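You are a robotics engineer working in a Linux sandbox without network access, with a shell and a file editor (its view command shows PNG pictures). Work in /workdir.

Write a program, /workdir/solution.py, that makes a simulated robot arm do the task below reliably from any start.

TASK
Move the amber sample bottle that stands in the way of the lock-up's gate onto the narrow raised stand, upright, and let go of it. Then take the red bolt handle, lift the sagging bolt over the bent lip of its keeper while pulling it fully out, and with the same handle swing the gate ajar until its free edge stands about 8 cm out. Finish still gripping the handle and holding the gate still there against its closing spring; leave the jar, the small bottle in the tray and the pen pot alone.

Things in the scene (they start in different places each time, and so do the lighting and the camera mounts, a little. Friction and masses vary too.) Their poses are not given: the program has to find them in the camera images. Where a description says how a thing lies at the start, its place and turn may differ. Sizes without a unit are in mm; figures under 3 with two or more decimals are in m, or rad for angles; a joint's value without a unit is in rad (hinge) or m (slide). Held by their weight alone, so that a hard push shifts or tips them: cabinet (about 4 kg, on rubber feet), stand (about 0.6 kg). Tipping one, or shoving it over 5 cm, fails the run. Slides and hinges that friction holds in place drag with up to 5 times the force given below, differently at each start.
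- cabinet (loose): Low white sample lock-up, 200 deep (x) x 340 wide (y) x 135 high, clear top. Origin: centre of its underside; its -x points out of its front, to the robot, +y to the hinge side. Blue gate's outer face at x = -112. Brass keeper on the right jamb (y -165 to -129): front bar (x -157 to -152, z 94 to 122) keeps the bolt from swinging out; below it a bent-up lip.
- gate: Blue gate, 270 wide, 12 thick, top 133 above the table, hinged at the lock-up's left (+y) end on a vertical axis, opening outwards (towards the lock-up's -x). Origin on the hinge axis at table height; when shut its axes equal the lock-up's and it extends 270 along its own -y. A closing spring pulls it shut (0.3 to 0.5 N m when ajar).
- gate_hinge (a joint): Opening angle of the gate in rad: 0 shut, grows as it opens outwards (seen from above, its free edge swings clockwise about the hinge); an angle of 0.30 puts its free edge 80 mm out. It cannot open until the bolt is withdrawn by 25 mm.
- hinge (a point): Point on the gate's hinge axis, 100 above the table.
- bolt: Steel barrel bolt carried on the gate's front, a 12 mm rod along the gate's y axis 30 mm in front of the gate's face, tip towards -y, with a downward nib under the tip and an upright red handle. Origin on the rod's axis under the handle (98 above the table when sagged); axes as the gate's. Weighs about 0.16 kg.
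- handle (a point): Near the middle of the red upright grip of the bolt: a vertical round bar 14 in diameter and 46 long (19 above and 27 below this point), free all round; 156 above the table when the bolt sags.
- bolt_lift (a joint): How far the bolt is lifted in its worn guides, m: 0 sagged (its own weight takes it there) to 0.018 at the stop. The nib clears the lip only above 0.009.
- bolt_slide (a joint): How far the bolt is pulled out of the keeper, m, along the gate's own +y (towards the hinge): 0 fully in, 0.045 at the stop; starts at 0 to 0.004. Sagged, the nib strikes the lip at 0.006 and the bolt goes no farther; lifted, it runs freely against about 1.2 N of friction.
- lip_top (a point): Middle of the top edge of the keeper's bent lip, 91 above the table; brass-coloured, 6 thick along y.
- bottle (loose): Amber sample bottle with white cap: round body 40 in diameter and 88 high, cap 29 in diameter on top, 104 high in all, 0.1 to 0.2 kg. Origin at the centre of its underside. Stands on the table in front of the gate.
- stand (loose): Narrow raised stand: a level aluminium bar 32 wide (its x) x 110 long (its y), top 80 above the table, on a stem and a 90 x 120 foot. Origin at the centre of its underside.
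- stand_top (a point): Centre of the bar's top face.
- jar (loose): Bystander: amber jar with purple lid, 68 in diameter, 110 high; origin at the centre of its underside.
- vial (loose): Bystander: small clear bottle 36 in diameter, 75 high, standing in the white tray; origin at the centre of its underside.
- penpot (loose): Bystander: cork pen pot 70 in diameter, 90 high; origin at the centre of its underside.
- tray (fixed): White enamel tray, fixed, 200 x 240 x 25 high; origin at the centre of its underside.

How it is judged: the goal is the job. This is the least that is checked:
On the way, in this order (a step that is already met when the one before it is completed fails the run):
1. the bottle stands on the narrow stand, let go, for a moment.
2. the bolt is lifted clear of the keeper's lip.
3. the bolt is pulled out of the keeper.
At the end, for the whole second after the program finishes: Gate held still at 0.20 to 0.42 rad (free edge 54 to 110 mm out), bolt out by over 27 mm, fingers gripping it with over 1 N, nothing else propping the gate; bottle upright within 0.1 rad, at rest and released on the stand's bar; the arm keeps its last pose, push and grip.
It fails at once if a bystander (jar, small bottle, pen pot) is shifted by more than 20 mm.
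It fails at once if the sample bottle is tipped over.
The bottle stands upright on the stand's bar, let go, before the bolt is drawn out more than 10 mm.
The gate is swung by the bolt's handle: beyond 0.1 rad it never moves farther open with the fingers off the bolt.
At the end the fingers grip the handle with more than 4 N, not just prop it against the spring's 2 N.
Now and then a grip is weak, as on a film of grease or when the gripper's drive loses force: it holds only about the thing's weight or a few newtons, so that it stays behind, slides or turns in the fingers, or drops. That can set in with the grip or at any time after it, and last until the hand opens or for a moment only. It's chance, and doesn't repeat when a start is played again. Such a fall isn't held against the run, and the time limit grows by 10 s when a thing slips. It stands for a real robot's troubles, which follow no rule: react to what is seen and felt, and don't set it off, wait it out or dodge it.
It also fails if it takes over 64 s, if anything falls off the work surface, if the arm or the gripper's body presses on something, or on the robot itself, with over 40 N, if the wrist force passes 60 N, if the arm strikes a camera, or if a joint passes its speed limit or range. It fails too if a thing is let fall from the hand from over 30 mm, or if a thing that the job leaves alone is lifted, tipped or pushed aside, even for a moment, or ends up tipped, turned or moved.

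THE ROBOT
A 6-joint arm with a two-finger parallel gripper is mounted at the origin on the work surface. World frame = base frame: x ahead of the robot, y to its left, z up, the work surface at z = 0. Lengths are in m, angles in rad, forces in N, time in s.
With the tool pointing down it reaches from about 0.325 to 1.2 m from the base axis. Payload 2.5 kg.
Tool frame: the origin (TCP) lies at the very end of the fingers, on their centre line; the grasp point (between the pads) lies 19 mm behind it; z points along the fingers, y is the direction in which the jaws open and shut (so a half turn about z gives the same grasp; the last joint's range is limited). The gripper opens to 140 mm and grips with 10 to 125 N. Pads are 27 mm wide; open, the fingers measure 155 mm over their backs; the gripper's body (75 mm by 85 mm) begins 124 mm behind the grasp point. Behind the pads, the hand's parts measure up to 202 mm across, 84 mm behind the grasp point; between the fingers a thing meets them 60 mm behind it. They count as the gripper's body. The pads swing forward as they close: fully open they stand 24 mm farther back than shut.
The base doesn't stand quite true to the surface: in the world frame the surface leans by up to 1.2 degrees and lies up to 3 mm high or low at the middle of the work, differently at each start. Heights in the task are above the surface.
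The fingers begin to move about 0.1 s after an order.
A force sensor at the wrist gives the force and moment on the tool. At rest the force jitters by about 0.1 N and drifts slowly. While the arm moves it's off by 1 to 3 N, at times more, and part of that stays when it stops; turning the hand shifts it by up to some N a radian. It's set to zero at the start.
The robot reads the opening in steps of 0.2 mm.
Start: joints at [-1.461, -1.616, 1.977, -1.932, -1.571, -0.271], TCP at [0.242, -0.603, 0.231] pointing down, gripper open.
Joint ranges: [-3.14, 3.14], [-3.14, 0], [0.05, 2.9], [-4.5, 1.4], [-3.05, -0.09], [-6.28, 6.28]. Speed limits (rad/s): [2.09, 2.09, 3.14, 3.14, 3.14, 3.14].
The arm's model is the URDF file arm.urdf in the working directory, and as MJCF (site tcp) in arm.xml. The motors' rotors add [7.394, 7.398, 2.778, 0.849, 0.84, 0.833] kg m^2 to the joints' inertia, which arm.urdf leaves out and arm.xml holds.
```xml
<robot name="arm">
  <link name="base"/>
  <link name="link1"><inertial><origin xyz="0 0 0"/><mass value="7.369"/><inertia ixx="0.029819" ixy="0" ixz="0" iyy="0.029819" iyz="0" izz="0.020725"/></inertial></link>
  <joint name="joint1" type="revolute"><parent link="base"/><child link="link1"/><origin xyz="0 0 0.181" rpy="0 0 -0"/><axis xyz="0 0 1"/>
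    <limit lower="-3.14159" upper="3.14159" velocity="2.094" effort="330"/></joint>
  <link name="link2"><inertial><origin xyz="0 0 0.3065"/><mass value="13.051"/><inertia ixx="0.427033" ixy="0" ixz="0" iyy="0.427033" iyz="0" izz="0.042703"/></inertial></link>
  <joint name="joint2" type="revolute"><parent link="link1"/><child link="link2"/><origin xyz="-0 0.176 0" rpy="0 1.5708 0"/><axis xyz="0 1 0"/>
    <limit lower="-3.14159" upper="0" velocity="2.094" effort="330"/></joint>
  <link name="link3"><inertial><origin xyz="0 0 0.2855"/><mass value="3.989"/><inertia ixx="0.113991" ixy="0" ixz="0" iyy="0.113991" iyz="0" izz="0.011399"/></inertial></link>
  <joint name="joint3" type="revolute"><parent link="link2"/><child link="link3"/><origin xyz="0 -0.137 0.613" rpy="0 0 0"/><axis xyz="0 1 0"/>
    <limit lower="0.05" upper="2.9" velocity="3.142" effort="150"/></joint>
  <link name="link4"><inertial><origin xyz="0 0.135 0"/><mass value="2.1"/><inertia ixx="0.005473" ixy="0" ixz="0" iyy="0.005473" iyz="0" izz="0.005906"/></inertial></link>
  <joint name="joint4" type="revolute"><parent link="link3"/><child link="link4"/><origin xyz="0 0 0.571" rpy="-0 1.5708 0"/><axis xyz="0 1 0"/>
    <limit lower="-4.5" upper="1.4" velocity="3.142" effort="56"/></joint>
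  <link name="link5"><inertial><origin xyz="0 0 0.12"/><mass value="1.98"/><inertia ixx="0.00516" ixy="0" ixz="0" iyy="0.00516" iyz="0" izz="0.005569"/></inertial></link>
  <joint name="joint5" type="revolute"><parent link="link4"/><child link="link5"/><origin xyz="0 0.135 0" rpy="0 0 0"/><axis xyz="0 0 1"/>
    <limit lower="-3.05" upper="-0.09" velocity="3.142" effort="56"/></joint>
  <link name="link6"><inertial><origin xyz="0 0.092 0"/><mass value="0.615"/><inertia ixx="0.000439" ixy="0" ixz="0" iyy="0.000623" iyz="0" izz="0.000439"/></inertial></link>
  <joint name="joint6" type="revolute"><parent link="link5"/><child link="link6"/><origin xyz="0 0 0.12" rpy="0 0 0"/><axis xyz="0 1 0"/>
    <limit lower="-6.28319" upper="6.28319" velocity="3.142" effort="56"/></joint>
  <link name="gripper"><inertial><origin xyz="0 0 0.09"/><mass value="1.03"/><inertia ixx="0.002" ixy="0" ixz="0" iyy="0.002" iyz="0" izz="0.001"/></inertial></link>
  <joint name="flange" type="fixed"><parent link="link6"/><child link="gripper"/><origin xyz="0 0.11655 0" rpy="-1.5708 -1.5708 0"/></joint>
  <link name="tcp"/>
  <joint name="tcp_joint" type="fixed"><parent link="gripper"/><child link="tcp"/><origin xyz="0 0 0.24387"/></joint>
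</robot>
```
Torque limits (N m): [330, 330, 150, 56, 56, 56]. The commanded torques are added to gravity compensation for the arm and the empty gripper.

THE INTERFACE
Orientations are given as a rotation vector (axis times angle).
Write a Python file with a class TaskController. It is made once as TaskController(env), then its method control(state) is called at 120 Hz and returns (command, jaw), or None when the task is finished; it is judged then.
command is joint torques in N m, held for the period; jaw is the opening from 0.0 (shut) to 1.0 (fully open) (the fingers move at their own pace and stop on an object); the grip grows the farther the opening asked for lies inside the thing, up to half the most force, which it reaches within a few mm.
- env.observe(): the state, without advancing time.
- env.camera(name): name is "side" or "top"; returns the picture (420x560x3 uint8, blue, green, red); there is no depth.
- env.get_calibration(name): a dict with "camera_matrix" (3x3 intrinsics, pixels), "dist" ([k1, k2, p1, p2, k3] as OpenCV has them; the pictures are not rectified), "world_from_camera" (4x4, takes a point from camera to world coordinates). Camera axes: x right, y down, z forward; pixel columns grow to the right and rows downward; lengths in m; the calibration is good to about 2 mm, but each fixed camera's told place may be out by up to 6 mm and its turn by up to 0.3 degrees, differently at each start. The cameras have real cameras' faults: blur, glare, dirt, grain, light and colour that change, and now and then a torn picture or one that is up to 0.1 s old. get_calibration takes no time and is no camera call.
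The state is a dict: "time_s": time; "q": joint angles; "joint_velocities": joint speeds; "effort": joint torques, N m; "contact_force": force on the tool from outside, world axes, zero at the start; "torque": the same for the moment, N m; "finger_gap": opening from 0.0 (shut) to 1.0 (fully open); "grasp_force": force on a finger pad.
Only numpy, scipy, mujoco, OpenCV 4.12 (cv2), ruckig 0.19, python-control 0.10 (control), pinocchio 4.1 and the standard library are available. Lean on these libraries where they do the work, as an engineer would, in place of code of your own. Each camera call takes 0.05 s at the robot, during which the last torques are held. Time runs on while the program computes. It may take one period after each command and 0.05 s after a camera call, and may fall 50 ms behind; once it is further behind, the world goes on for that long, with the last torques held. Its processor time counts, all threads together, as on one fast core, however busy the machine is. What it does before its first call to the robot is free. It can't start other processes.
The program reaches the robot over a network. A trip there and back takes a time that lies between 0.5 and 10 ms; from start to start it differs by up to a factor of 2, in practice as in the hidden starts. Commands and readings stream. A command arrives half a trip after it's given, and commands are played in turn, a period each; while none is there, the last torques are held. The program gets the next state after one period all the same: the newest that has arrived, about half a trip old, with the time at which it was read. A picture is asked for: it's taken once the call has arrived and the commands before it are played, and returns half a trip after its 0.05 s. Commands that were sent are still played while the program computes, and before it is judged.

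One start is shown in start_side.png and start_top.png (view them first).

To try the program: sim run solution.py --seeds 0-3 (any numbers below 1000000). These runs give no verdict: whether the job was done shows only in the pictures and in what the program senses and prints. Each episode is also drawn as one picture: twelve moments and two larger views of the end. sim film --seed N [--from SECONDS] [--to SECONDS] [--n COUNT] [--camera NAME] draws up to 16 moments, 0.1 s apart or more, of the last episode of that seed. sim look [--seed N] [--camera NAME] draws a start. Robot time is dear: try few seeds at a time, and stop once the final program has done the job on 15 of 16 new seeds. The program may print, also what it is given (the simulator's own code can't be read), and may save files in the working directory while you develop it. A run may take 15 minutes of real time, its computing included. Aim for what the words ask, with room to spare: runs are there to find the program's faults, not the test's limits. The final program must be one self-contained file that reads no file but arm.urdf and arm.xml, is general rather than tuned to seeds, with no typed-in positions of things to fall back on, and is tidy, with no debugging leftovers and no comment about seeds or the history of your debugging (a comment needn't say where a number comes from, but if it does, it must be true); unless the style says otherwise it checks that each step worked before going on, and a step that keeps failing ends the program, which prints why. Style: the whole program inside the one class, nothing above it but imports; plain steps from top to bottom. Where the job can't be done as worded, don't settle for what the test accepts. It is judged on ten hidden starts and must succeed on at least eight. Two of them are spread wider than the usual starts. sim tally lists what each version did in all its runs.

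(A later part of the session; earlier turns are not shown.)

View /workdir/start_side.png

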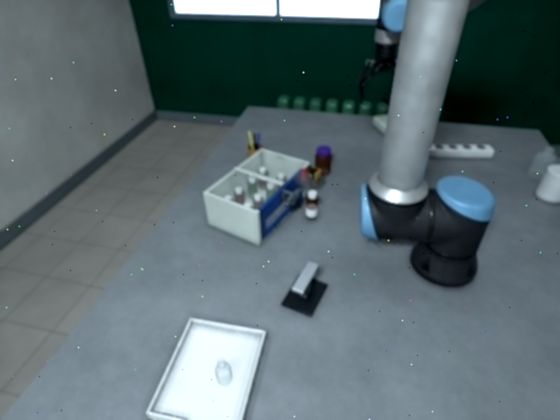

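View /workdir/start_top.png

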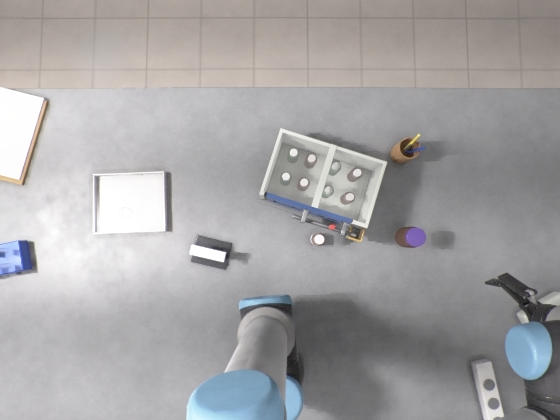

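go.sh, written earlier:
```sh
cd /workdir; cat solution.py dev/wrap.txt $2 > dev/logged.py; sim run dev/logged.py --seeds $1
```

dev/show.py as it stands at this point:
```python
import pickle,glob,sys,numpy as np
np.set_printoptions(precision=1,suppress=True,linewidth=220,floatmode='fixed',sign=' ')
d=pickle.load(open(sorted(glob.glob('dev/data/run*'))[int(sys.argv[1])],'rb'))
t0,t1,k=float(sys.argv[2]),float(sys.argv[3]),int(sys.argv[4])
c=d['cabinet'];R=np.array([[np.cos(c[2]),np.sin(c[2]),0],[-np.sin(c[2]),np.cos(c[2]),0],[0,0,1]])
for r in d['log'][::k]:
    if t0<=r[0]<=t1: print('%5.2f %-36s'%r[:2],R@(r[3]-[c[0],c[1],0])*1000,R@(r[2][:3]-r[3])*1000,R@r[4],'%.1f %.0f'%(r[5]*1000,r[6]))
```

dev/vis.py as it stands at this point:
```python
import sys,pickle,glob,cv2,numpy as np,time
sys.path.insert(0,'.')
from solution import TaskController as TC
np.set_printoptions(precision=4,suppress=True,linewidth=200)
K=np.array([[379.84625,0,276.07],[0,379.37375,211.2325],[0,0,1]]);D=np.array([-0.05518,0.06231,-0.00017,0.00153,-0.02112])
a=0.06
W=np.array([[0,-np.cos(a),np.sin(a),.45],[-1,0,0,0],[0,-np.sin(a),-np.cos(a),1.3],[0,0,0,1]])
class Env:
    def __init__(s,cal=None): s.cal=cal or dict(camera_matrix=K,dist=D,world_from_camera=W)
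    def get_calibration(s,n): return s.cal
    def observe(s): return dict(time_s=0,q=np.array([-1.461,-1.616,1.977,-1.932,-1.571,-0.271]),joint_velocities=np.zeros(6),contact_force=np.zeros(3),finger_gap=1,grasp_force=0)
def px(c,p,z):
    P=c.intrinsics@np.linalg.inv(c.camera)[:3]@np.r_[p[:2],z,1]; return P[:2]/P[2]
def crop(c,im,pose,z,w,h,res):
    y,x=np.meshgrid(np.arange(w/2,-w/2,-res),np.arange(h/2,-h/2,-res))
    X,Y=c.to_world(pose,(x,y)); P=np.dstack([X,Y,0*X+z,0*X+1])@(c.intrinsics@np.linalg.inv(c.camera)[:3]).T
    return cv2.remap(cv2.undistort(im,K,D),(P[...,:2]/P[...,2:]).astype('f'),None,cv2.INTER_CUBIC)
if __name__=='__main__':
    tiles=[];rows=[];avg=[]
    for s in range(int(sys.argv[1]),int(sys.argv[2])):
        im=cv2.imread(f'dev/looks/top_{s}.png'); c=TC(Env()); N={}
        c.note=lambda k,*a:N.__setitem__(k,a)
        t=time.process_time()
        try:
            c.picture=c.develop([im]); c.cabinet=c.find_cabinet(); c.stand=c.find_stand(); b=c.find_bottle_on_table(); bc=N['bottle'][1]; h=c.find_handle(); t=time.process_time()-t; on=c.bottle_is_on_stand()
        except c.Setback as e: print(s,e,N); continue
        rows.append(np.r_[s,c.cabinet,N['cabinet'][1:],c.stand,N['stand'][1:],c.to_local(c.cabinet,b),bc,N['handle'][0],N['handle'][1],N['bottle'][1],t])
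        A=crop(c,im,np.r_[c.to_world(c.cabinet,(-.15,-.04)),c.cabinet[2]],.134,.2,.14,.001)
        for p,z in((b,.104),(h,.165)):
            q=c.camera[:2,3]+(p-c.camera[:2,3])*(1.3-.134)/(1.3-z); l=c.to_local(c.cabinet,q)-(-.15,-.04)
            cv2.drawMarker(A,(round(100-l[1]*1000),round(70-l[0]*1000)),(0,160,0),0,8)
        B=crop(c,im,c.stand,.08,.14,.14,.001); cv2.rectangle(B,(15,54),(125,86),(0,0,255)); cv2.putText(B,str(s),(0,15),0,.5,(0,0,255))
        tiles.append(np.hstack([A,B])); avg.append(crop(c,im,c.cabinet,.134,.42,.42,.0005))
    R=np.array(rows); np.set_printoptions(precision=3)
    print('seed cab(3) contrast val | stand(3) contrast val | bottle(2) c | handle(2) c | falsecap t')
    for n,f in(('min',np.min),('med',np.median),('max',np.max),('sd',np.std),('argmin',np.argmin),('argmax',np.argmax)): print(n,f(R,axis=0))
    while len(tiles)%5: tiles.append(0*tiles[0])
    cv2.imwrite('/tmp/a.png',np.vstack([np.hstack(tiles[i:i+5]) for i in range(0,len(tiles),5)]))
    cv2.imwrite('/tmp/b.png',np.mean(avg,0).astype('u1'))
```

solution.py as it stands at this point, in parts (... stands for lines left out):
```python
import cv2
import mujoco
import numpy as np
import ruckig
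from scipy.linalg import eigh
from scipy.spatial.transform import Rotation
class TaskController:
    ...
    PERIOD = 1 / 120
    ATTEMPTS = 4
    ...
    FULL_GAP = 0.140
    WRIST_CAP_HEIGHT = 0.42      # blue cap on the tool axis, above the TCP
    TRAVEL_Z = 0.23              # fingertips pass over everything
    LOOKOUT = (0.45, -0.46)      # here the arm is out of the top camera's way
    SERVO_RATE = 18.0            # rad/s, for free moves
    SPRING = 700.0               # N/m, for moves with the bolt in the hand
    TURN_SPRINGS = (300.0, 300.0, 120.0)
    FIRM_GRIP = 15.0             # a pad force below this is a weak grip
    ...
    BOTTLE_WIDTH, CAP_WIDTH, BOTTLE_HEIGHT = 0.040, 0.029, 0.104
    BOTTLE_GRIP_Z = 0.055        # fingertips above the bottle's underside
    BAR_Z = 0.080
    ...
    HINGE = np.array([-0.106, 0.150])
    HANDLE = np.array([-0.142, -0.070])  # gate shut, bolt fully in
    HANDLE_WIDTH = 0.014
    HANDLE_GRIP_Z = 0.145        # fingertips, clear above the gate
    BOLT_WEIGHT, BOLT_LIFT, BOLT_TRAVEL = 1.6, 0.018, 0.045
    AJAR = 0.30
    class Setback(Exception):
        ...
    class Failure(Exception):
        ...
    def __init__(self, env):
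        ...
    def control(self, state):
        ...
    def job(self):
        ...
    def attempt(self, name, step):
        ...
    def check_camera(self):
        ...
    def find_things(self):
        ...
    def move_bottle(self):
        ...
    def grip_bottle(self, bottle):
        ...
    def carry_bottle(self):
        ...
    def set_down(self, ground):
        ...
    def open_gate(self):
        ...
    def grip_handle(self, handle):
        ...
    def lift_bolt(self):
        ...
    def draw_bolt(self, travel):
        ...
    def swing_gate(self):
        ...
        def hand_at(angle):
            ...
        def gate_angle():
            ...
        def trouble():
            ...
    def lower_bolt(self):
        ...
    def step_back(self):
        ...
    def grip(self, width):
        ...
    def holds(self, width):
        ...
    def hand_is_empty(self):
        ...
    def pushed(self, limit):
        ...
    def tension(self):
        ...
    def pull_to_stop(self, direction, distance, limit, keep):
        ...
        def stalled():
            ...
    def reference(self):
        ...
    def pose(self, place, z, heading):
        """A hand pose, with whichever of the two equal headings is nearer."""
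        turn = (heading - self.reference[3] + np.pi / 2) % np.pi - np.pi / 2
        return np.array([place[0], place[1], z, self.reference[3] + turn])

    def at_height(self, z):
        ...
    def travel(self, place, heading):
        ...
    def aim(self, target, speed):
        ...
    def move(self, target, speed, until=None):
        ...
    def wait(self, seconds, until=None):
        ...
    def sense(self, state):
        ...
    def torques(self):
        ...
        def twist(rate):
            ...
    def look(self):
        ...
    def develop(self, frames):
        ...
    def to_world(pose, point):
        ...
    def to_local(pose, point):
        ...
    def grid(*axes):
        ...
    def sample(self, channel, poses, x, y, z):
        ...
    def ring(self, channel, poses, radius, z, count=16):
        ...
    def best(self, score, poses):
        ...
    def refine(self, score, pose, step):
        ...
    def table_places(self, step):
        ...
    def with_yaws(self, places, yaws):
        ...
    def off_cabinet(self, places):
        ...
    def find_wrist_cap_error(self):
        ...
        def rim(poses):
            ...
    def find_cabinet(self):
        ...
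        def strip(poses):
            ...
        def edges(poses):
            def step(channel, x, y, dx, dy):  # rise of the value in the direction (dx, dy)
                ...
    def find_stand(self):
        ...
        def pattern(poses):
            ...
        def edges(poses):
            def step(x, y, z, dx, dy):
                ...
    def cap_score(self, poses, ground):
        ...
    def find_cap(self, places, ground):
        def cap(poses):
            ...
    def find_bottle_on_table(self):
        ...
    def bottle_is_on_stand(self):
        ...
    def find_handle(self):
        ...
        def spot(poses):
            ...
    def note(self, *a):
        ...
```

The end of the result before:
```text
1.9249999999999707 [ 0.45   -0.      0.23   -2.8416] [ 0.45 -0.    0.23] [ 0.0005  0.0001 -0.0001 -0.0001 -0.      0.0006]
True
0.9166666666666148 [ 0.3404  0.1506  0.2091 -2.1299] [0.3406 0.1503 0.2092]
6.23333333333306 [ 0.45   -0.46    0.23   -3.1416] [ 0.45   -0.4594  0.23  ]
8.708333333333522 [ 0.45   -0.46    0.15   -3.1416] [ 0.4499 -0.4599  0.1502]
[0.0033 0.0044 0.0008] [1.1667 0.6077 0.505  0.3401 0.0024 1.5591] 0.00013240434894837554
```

```bash
cd /workdir; python - <<'E'
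s=open('solution.py').read()
s=s.replace('''        """A hand pose, with whichever of the two equal headings is nearer."""
        turn = (heading - self.reference[3] + np.pi / 2) % np.pi - np.pi / 2
''','''        """A hand pose, with the nearer of the two equal headings that the last joint allows."""
        turn = (heading - self.reference[3] + np.pi / 2) % np.pi - np.pi / 2
        if abs(self.data.qpos[5] - turn) > 4.2:
            turn -= np.pi * np.sign(turn)
''')
open('solution.py','w').write(s)
E
cat > dev/summ.py <<'E'
import pickle,glob,sys,numpy as np
np.set_printoptions(precision=1,suppress=True,linewidth=220,floatmode='fixed',sign=' ')
for f in sorted(glob.glob('dev/data/run*'))[-int(sys.argv[1]):]:
    d=pickle.load(open(f,'rb')); c=d['cabinet']; L=d['log']
    R=np.array([[np.cos(c[2]),np.sin(c[2]),0],[-np.sin(c[2]),np.cos(c[2]),0],[0,0,1]]); loc=lambda p:R@(p-[c[0],c[1],0])*1000
    N={k:a for _,k,a in d['notes']}
    ph=lambda n:[r for r in L if n in r[1]]
    try:
        li,dr,sd=ph('lift_bolt'),ph('draw_bolt'),ph('set_down')
        pk=lambda P:np.max([np.linalg.norm(r[4]-P[0][4]) for r in P])
        print('T%.1f yaw %.2f'%(L[-1][0],c[2]),'cap',N['cap'][0]*1000,'hvis',N['handle'][0]*1000,'htouch x %.1f'%loc(li[0][3])[0],'lift %.1f draw %.1f'%((li[-1][3]-li[0][3])[2]*1000,(loc(dr[-1][3])-loc(dr[0][3]))[1]),
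          'barz %.1f'%(sd[-1][3][2]*1000-135),'onstand',N['on stand'][0]*1000,'%.2f %.2f'%N['on stand'][1:],'F place %.0f grip %.0f lift %.0f draw %.0f swing %.0f'%(pk(sd),pk(ph('grip_handle/grip')),pk(li),pk(dr),pk(ph('swing'))),'gaps %.1f %.1f'%(sd[0][5]*1000,L[-1][5]*1000))
    except Exception as e: print(f,L[-1][:2],e)
E
sh dev/go.sh 8-11; python dev/summ.py 4
```

```text
seed 8: ran (27.48 s, 0.05 s of it while the program computed)
  peaks (forces smoothed over 0.04 s; joint_speed as a share of its limit): {'wrist_N': 13.13, 'joint_speed': 0.55}
  printed:
    2.8 cap [-0.0024 -0.0005] 0.0454 0.4955
    2.9 on stand [0.0081 0.0183] 0.1125 0.1125
    6.3 s: poor grip (40 mm, 9 N), opening again.
    15.6 on stand [ 0.0042 -0.0028] 0.3733 0.0194
    15.6 handle [-0.1396 -0.0673] 0.5146
    The gate stands at 0.30 rad; the pads press with 62 N.
    Done: the bottle is on the stand and the gate is held ajar.
seed 9: ran (26.68 s, 0.06 s of it while the program computed)
  peaks (forces smoothed over 0.04 s; joint_speed as a share of its limit): {'wrist_N': 12.16, 'joint_speed': 0.56}
  printed:
    2.8 cap [0.0027 0.0038] 0.0446 0.315
    2.9 on stand [0.0101 0.0204] 0.0477 0.0477
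    14.5 on stand [ 0.0055 -0.0042] 0.16 -0.0039
    14.5 handle [-0.1388 -0.0643] 0.3868
    The gate stands at 0.30 rad; the pads press with 62 N.
    Done: the bottle is on the stand and the gate is held ajar.
seed 10: ran (24.82 s, 0.05 s of it while the program computed)
  peaks (forces smoothed over 0.04 s; joint_speed as a share of its limit): {'wrist_N': 11.05, 'joint_speed': 0.58}
  printed:
    2.7 cap [-0.0021  0.0005] 0.0456 0.4688
    2.8 on stand [0.008  0.0146] 0.0421 0.0421
    13.4 on stand [0.0058 0.0029] 0.2714 -0.0033
    13.4 handle [-0.1408 -0.0666] 0.4623
    The gate stands at 0.30 rad; the pads press with 62 N.
    Done: the bottle is on the stand and the gate is held ajar.
seed 11: ran (25.89 s, 0.08 s of it while the program computed)
  peaks (forces smoothed over 0.04 s; joint_speed as a share of its limit): {'wrist_N': 12.04, 'joint_speed': 0.57}
  printed:
    2.8 cap [-0.007   0.0018] 0.0453 0.3174
    2.8 on stand [-0.003  -0.0452] 0.0088 0.0088
    14.3 on stand [ 0.0004 -0.0095] 0.0919 -0.0008
    14.3 handle [-0.1401 -0.0663] 0.3011
    The gate stands at 0.30 rad; the pads press with 62 N.
    Done: the bottle is on the stand and the gate is held ajar.
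seed 8 drawn, picture: /workdir/pics/film_9_8.png
seed 9 drawn, picture: /workdir/pics/film_9_9.png
seed 10 drawn, picture: /workdir/pics/film_9_10.png
seed 11 drawn, picture: /workdir/pics/film_9_11.png
4 run
T24.6 yaw -0.28 cap [-7.0  1.8] hvis [-140.1  -66.3] htouch x -145.7 lift 17.2 draw 40.5 barz -2.7 onstand [ 0.4 -9.5] 0.09 -0.00 F place 27 grip 9 lift 15 draw 12 swing 4 gaps 37.0 10.5
T23.5 yaw -0.64 cap [-2.1  0.5] hvis [-140.8  -66.6] htouch x -142.7 lift 17.2 draw 46.6 barz 5.0 onstand [ 5.8  2.9] 0.27 -0.00 F place 20 grip 7 lift 14 draw 12 swing 5 gaps 37.4 10.7
T25.4 yaw 0.03 cap [ 2.7  3.8] hvis [-138.8  -64.3] htouch x -146.2 lift 17.1 draw 40.0 barz -1.4 onstand [ 5.5 -4.2] 0.16 -0.00 F place 24 grip 10 lift 14 draw 12 swing 5 gaps 37.2 10.5
T26.2 yaw 0.54 cap [-2.4 -0.5] hvis [-139.6  -67.3] htouch x -144.1 lift 17.2 draw 41.3 barz 0.8 onstand [ 4.2 -2.8] 0.37 0.02 F place 29 grip 8 lift 14 draw 14 swing 10 gaps 37.2 10.5
```

```bash
cd /workdir; python dev/show.py -3 16.3 24 10 | cut -c1-130; cat > dev/ends.py <<'E'
import cv2,glob,sys,numpy as np
fs=sorted(glob.glob(f'pics/film_{sys.argv[1]}_*.png'),key=lambda f:int(f.split('_')[-1][:-4]))
fs=fs[int(sys.argv[2]):int(sys.argv[3])] if len(sys.argv)>2 else fs
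T=[]
for f in fs:
    im=cv2.imread(f)[675:]; t=np.hstack([im[90:390,80:500],im[110:410,680:1100]]); cv2.putText(t,f.split('_')[-1][:-4],(4,22),0,.8,(0,0,255),2); T.append(t)
if len(T)%2: T.append(0*T[0])
cv2.imwrite('/tmp/a.png',np.vstack([np.hstack(T[i:i+2]) for i in range(0,len(T),2)]))
E
python dev/ends.py 9; cat > /tmp/b.py <<'E'
import sys; sys.path[:0]=['.','dev']
from vis import *
T=[]
for f in sorted(glob.glob('dev/data/run*')):
    d=pickle.load(open(f,'rb')); c=TC(Env(d['cal'])); c.camera=d['shots'][-1]['cam']
    s=d['shots'][1]; A=crop(c,d['shots'][-1]['im'],d['stand'],.184,.16,.16,.0005); B=crop(c,d['shots'][0]['im'],np.r_[c.to_world(d['cabinet'],c.HANDLE),d['cabinet'][2]],.175,.08,.08,.00025)
    cv2.circle(B,(160,160),28,(0,255,0)); cv2.circle(A,(160,160),29,(0,255,0))
    c.camera=s['cam']; p=s['tcp']-.42*s['axes'][:,2]; C=crop(c,s['im'],np.r_[p[:2],0],p[2],.16,.16,.0005); cv2.circle(C,(160,160),91,(0,255,0))
    T.append(np.vstack([A,B,C]))
cv2.imwrite('/tmp/b.png',np.hstack(T))
E
python /tmp/b.py
```

View /tmp/a.png

View /tmp/b.png

```text
16.33 grip_handle/grip/wait                [-142.2  -66.6  145.2] [ 1.3  0.0 -0.2] [-0.3  1.8 -0.0] 10.7 61
16.42 grip_handle/move                     [-142.2  -66.6  145.3] [ 1.3  0.0 -0.2] [ 0.4  1.9 -0.8] 10.7 61
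16.50 grip_handle/move                     [-142.8  -66.5  145.3] [ 0.9 -0.1 -0.2] [ 1.8  2.4 -1.7] 10.7 61
16.58 lift_bolt/pull_to_stop/move          [-142.6  -66.5  145.2] [ 0.4 -0.1  0.0] [ 1.7  1.9  0.6] 10.7 61
16.67 lift_bolt/pull_to_stop/move          [-142.5  -66.5  145.5] [ 0.3 -0.1  0.4] [ 1.2  1.9 -2.1] 10.7 61
16.75 lift_bolt/pull_to_stop/move          [-142.4  -66.6  146.5] [ 0.2 -0.1  0.9] [ 0.6  1.8 -1.7] 10.7 61
16.83 lift_bolt/pull_to_stop/move          [-142.3  -66.6  147.4] [ 0.1 -0.0  1.5] [-0.0  1.9 -1.8] 10.7 61
16.92 lift_bolt/pull_to_stop/move          [-142.3  -66.6  148.4] [ 0.1 -0.0  2.0] [ 0.2  1.9 -1.7] 10.7 61
17.00 lift_bolt/pull_to_stop/move          [-142.2  -66.6  149.5] [ 0.1 -0.0  2.3] [ 0.1  1.5 -2.1] 10.7 61
17.08 lift_bolt/pull_to_stop/move          [-142.2  -66.6  150.7] [ 0.1 -0.0  2.6] [-0.1  1.8 -1.9] 10.7 61
17.17 lift_bolt/pull_to_stop/move          [-142.2  -66.6  152.1] [ 0.0 -0.0  2.8] [-0.4  1.3 -1.7] 10.7 61
17.25 lift_bolt/pull_to_stop/move          [-142.2  -66.6  153.4] [ 0.0 -0.1  2.9] [-0.1  1.5 -2.1] 10.7 61
17.33 lift_bolt/pull_to_stop/move          [-142.2  -66.6  154.9] [-0.0 -0.1  3.0] [ 0.1  1.6 -2.0] 10.7 61
17.42 lift_bolt/pull_to_stop/move          [-142.1  -66.5  156.4] [-0.0 -0.1  3.0] [ 0.4  1.5 -1.7] 10.7 61
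17.50 lift_bolt/pull_to_stop/move          [-142.1  -66.5  157.9] [-0.1 -0.1  3.0] [ 0.3  1.9 -2.2] 10.7 61
17.58 lift_bolt/pull_to_stop/move          [-142.1  -66.5  159.4] [-0.1 -0.1  3.0] [ 0.3  1.8 -2.3] 10.7 61
17.67 lift_bolt/pull_to_stop/move          [-142.1  -66.5  160.8] [-0.1 -0.1  3.0] [ 0.1  1.6 -2.1] 10.7 61
17.75 lift_bolt/pull_to_stop/move          [-142.0  -66.5  162.3] [-0.1 -0.1  3.0] [ 0.3  1.4 -1.9] 10.7 61
17.83 lift_bolt/pull_to_stop/move          [-142.3  -66.5  163.5] [ 0.2 -0.1  3.4] [  1.9   3.0 -12.8] 10.7 61
17.92 lift_bolt/pull_to_stop/move          [-142.6  -66.4  163.4] [ 0.4 -0.2  5.0] [ 1.9  2.0 -8.2] 10.7 61
18.00 lift_bolt/pull_to_stop/move          [-142.4  -66.5  163.4] [ 0.2 -0.1  6.5] [ 1.6  1.9 -7.9] 10.7 61
18.08 lift_bolt/pull_to_stop/move          [-142.2  -66.5  163.4] [ 0.1 -0.1  8.0] [ 1.3  1.9 -8.4] 10.7 61
18.17 lift_bolt/pull_to_stop/move          [-141.9  -66.5  163.3] [-0.3 -0.1  8.7] [-1.0  1.4 -2.3] 10.7 62
18.25 lift_bolt/pull_to_stop/move          [-141.8  -66.6  163.3] [-0.4 -0.0  8.4] [-1.4  1.2 -1.3] 10.7 62
18.33 lift_bolt/pull_to_stop/move          [-141.8  -66.6  162.4] [-0.4 -0.0  7.3] [-1.2  1.4 -1.6] 10.7 62
18.42 lift_bolt/pull_to_stop/move          [-141.8  -66.6  161.8] [-0.3 -0.0  6.1] [-0.7  1.5 -2.3] 10.7 62
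18.50 draw_bolt/pull_to_stop/move          [-141.9  -66.5  162.7] [-0.2 -0.0  5.0] [-0.1  0.9 -2.1] 10.7 62
18.58 draw_bolt/pull_to_stop/move          [-142.0  -66.2  163.4] [ 0.0  1.0  4.3] [ 0.1 -4.8 -6.9] 10.7 61
18.67 draw_bolt/pull_to_stop/move          [-142.2  -64.5  163.3] [ 0.2  2.7  4.4] [-0.2 -4.5 -3.6] 10.7 62
18.75 draw_bolt/pull_to_stop/move          [-142.1  -62.0  163.3] [ 0.1  3.8  4.4] [-0.6 -4.1 -3.5] 10.7 62
18.83 draw_bolt/pull_to_stop/move          [-142.1  -59.5  163.3] [ 0.1  4.9  4.4] [-0.2 -4.3 -3.8] 10.7 62
18.92 draw_bolt/pull_to_stop/move          [-142.2  -56.9  163.3] [ 0.1  5.9  4.5] [-0.4 -4.6 -3.3] 10.7 62
19.00 draw_bolt/pull_to_stop/move          [-142.2  -54.2  163.3] [ 0.0  6.8  4.5] [ 0.2 -4.4 -3.3] 10.7 62
19.08 draw_bolt/pull_to_stop/move          [-142.2  -51.4  163.3] [ 0.0  7.6  4.5] [ 0.0 -4.2 -3.2] 10.7 62
19.17 draw_bolt/pull_to_stop/move          [-142.3  -48.4  163.3] [ 0.0  8.2  4.5] [-0.1 -4.5 -3.6] 10.7 62
19.25 draw_bolt/pull_to_stop/move          [-142.3  -45.3  163.3] [-0.0  8.7  4.5] [ 0.6 -4.4 -3.3] 10.7 62
19.33 draw_bolt/pull_to_stop/move          [-142.3  -42.1  163.3] [-0.0  9.1  4.5] [ 0.4 -4.3 -3.2] 10.7 62
19.42 draw_bolt/pull_to_stop/move          [-142.3  -38.8  163.3] [-0.0  9.4  4.5] [ 0.3 -4.3 -3.2] 10.7 62
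19.50 draw_bolt/pull_to_stop/move          [-142.2  -36.6  163.3] [ 0.1  9.4  4.5] [ 0.2 -3.7 -2.8] 10.7 62
19.58 draw_bolt/pull_to_stop/move          [-142.3  -36.3  163.3] [ 0.2  9.4  4.5] [ 0.5 -4.6 -3.7] 10.7 62
19.67 draw_bolt/pull_to_stop/move          [-142.3  -35.2  163.2] [ 0.2  9.4  4.5] [-0.0 -4.4 -3.2] 10.7 62
19.75 draw_bolt/pull_to_stop/move          [-142.3  -33.4  163.3] [ 0.2  9.4  4.5] [ 0.2 -4.4 -3.6] 10.7 62
19.83 draw_bolt/pull_to_stop/move          [-142.3  -31.5  163.2] [ 0.2  9.4  4.5] [ 0.1 -4.2 -2.8] 10.7 62
19.92 draw_bolt/pull_to_stop/move          [-142.3  -29.6  163.2] [ 0.2  9.4  4.5] [ 0.4 -4.6 -3.3] 10.7 62
20.00 draw_bolt/pull_to_stop/move          [-142.4  -27.7  163.2] [ 0.2  9.3  4.5] [ 0.5 -4.9 -3.5] 10.7 62
20.08 draw_bolt/pull_to_stop/move          [-142.3  -25.8  163.2] [ 0.2  9.3  4.5] [ 0.1 -4.5 -3.8] 10.7 62
20.17 draw_bolt/pull_to_stop/move          [-142.4  -23.9  163.2] [ 0.2  9.3  4.5] [ 0.2 -4.2 -3.7] 10.7 62
20.25 draw_bolt/pull_to_stop/move          [-142.4  -22.3  163.2] [ 0.2  9.5  4.5] [-0.6 -9.1 -2.0] 10.7 62
20.33 draw_bolt/pull_to_stop/move          [-142.4  -21.6  163.2] [  0.2  10.7   4.5] [-0.2 -8.8 -3.1] 10.7 62
20.42 draw_bolt/pull_to_stop/move          [-142.4  -20.5  163.2] [  0.2  11.4   4.5] [-0.5 -8.5 -3.3] 10.7 62
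20.50 draw_bolt/pull_to_stop/move          [-142.4  -19.3  163.2] [  0.2  12.0   4.5] [-0.1 -8.3 -2.9] 10.7 62
20.58 draw_bolt/pull_to_stop/move          [-142.5  -18.1  163.2] [  0.2  12.6   4.5] [-0.2 -7.9 -2.8] 10.7 62
20.67 draw_bolt/pull_to_stop/move          [-142.5  -17.8  163.2] [  0.2  12.8   4.5] [ 0.2 -6.8 -3.6] 10.7 62
20.75 draw_bolt/pull_to_stop/move          [-142.5  -18.0  163.2] [  0.2  12.3   4.5] [ 1.0 -0.8 -4.8] 10.7 62
20.83 draw_bolt/pull_to_stop/move          [-142.4  -18.3  163.2] [ 0.2  9.0  4.5] [ 2.0  7.5 -4.6] 10.7 62
20.92 draw_bolt/pull_to_stop/move          [-142.3  -19.6  163.2] [ 0.2  5.6  4.5] [ 1.4  6.7 -3.7] 10.7 62
21.00 draw_bolt/pull_to_stop/move          [-142.4  -19.9  163.2] [ 0.2  3.6  4.6] [ 1.1  1.7 -2.4] 10.7 62
21.08 swing_gate/move                      [-142.4  -19.9  163.2] [ 0.2  3.5  4.5] [ 1.1 -0.8 -2.9] 10.7 62
21.17 swing_gate/move                      [-143.3  -19.7  163.2] [-0.3  3.8  4.3] [ 1.9 -4.1 -1.6] 10.7 62
21.25 swing_gate/move                      [-146.1  -18.9  163.0] [-1.0  4.3  3.9] [ 1.0 -4.4 -1.5] 10.7 62
21.33 swing_gate/move                      [-149.3  -17.9  162.8] [-1.5  4.7  3.4] [ 1.2 -4.3 -0.9] 10.7 62
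21.42 swing_gate/move                      [-152.7  -17.0  162.6] [-1.9  5.2  3.0] [ 0.5 -3.6 -1.5] 10.7 62
21.50 swing_gate/move                      [-156.2  -16.0  162.2] [-2.1  5.5  2.8] [ 1.1 -2.8 -2.3] 10.7 62
21.58 swing_gate/move                      [-159.7  -14.9  161.8] [-2.3  5.8  2.5] [ 1.2 -2.1 -1.3] 10.7 62
21.67 swing_gate/move                      [-163.3  -13.7  161.3] [-2.4  6.0  2.3] [ 0.9 -1.7 -1.5] 10.7 62
21.75 swing_gate/move                      [-166.9  -12.4  160.8] [-2.5  6.1  2.2] [ 1.2 -1.2 -2.2] 10.7 62
21.83 swing_gate/move                      [-170.6  -10.9  160.2] [-2.5  6.1  2.1] [ 1.7 -1.0 -2.0] 10.7 62
21.92 swing_gate/move                      [-174.4   -9.4  159.6] [-2.5  5.9  2.1] [ 1.8 -1.3 -1.3] 10.7 62
22.00 swing_gate/move                      [-178.0   -7.9  159.0] [-2.6  5.7  2.0] [ 1.9 -0.8 -1.6] 10.7 62
22.08 swing_gate/move                      [-181.7   -6.2  158.4] [-2.6  5.4  2.0] [ 2.0 -0.3 -1.5] 10.7 62
22.17 swing_gate/move                      [-185.3   -4.4  157.9] [-2.7  5.1  1.9] [ 3.1  0.6 -1.5] 10.7 62
22.25 swing_gate/move                      [-188.1   -2.9  157.4] [-2.7  4.6  1.9] [ 1.4  0.7 -1.4] 10.7 62
22.33 swing_gate/wait                      [-188.8   -2.6  157.2] [-2.5  4.4  2.0] [ 1.7 -0.4 -1.4] 10.7 62
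22.42 swing_gate/wait                      [-188.9   -2.5  157.2] [-2.3  4.3  2.1] [ 1.7 -0.7 -1.5] 10.7 62
22.50 swing_gate/wait                      [-189.1   -2.4  157.1] [-2.2  4.3  2.1] [ 1.6 -1.0 -1.6] 10.7 62
22.58 swing_gate/wait                      [-189.2   -2.4  157.1] [-2.0  4.2  2.1] [ 1.7 -1.0 -1.7] 10.7 62
22.67 swing_gate/move                      [-189.3   -2.3  157.1] [-2.0  4.1  2.1] [ 2.1 -1.1 -1.5] 10.7 62
22.75 swing_gate/move                      [-190.3   -1.8  157.1] [-2.0  4.2  2.1] [ 2.2 -0.9 -1.3] 10.7 62
22.83 swing_gate/move                      [-191.8   -1.0  157.1] [-2.0  4.2  2.1] [ 1.1 -0.6 -1.6] 10.7 62
22.92 swing_gate/wait                      [-192.1   -0.8  157.1] [-1.9  4.2  2.1] [ 1.6 -0.9 -1.6] 10.7 62
23.00 swing_gate/wait                      [-192.2   -0.7  157.1] [-1.8  4.1  2.1] [ 1.7 -0.6 -1.5] 10.7 62
23.08 swing_gate/wait                      [-192.2   -0.7  157.1] [-1.8  4.1  2.1] [ 1.8 -0.9 -1.6] 10.7 62
23.17 swing_gate/wait                      [-192.2   -0.7  157.1] [-1.8  4.1  2.1] [ 1.8 -1.0 -1.4] 10.7 62
23.25 swing_gate/wait                      [-192.3   -0.7  157.1] [-1.8  4.1  2.1] [ 1.7 -1.0 -1.5] 10.7 62
23.33 swing_gate/wait                      [-192.3   -0.7  157.1] [-1.7  4.1  2.1] [ 1.7 -1.0 -1.5] 10.7 62
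23.42 swing_gate/wait                      [-192.3   -0.7  157.1] [-1.7  4.1  2.1] [ 1.6 -0.9 -1.5] 10.7 62
23.50 swing_gate/wait                      [-192.3   -0.7  157.1] [-1.7  4.1  2.1] [ 1.7 -0.9 -1.8] 10.7 62
```

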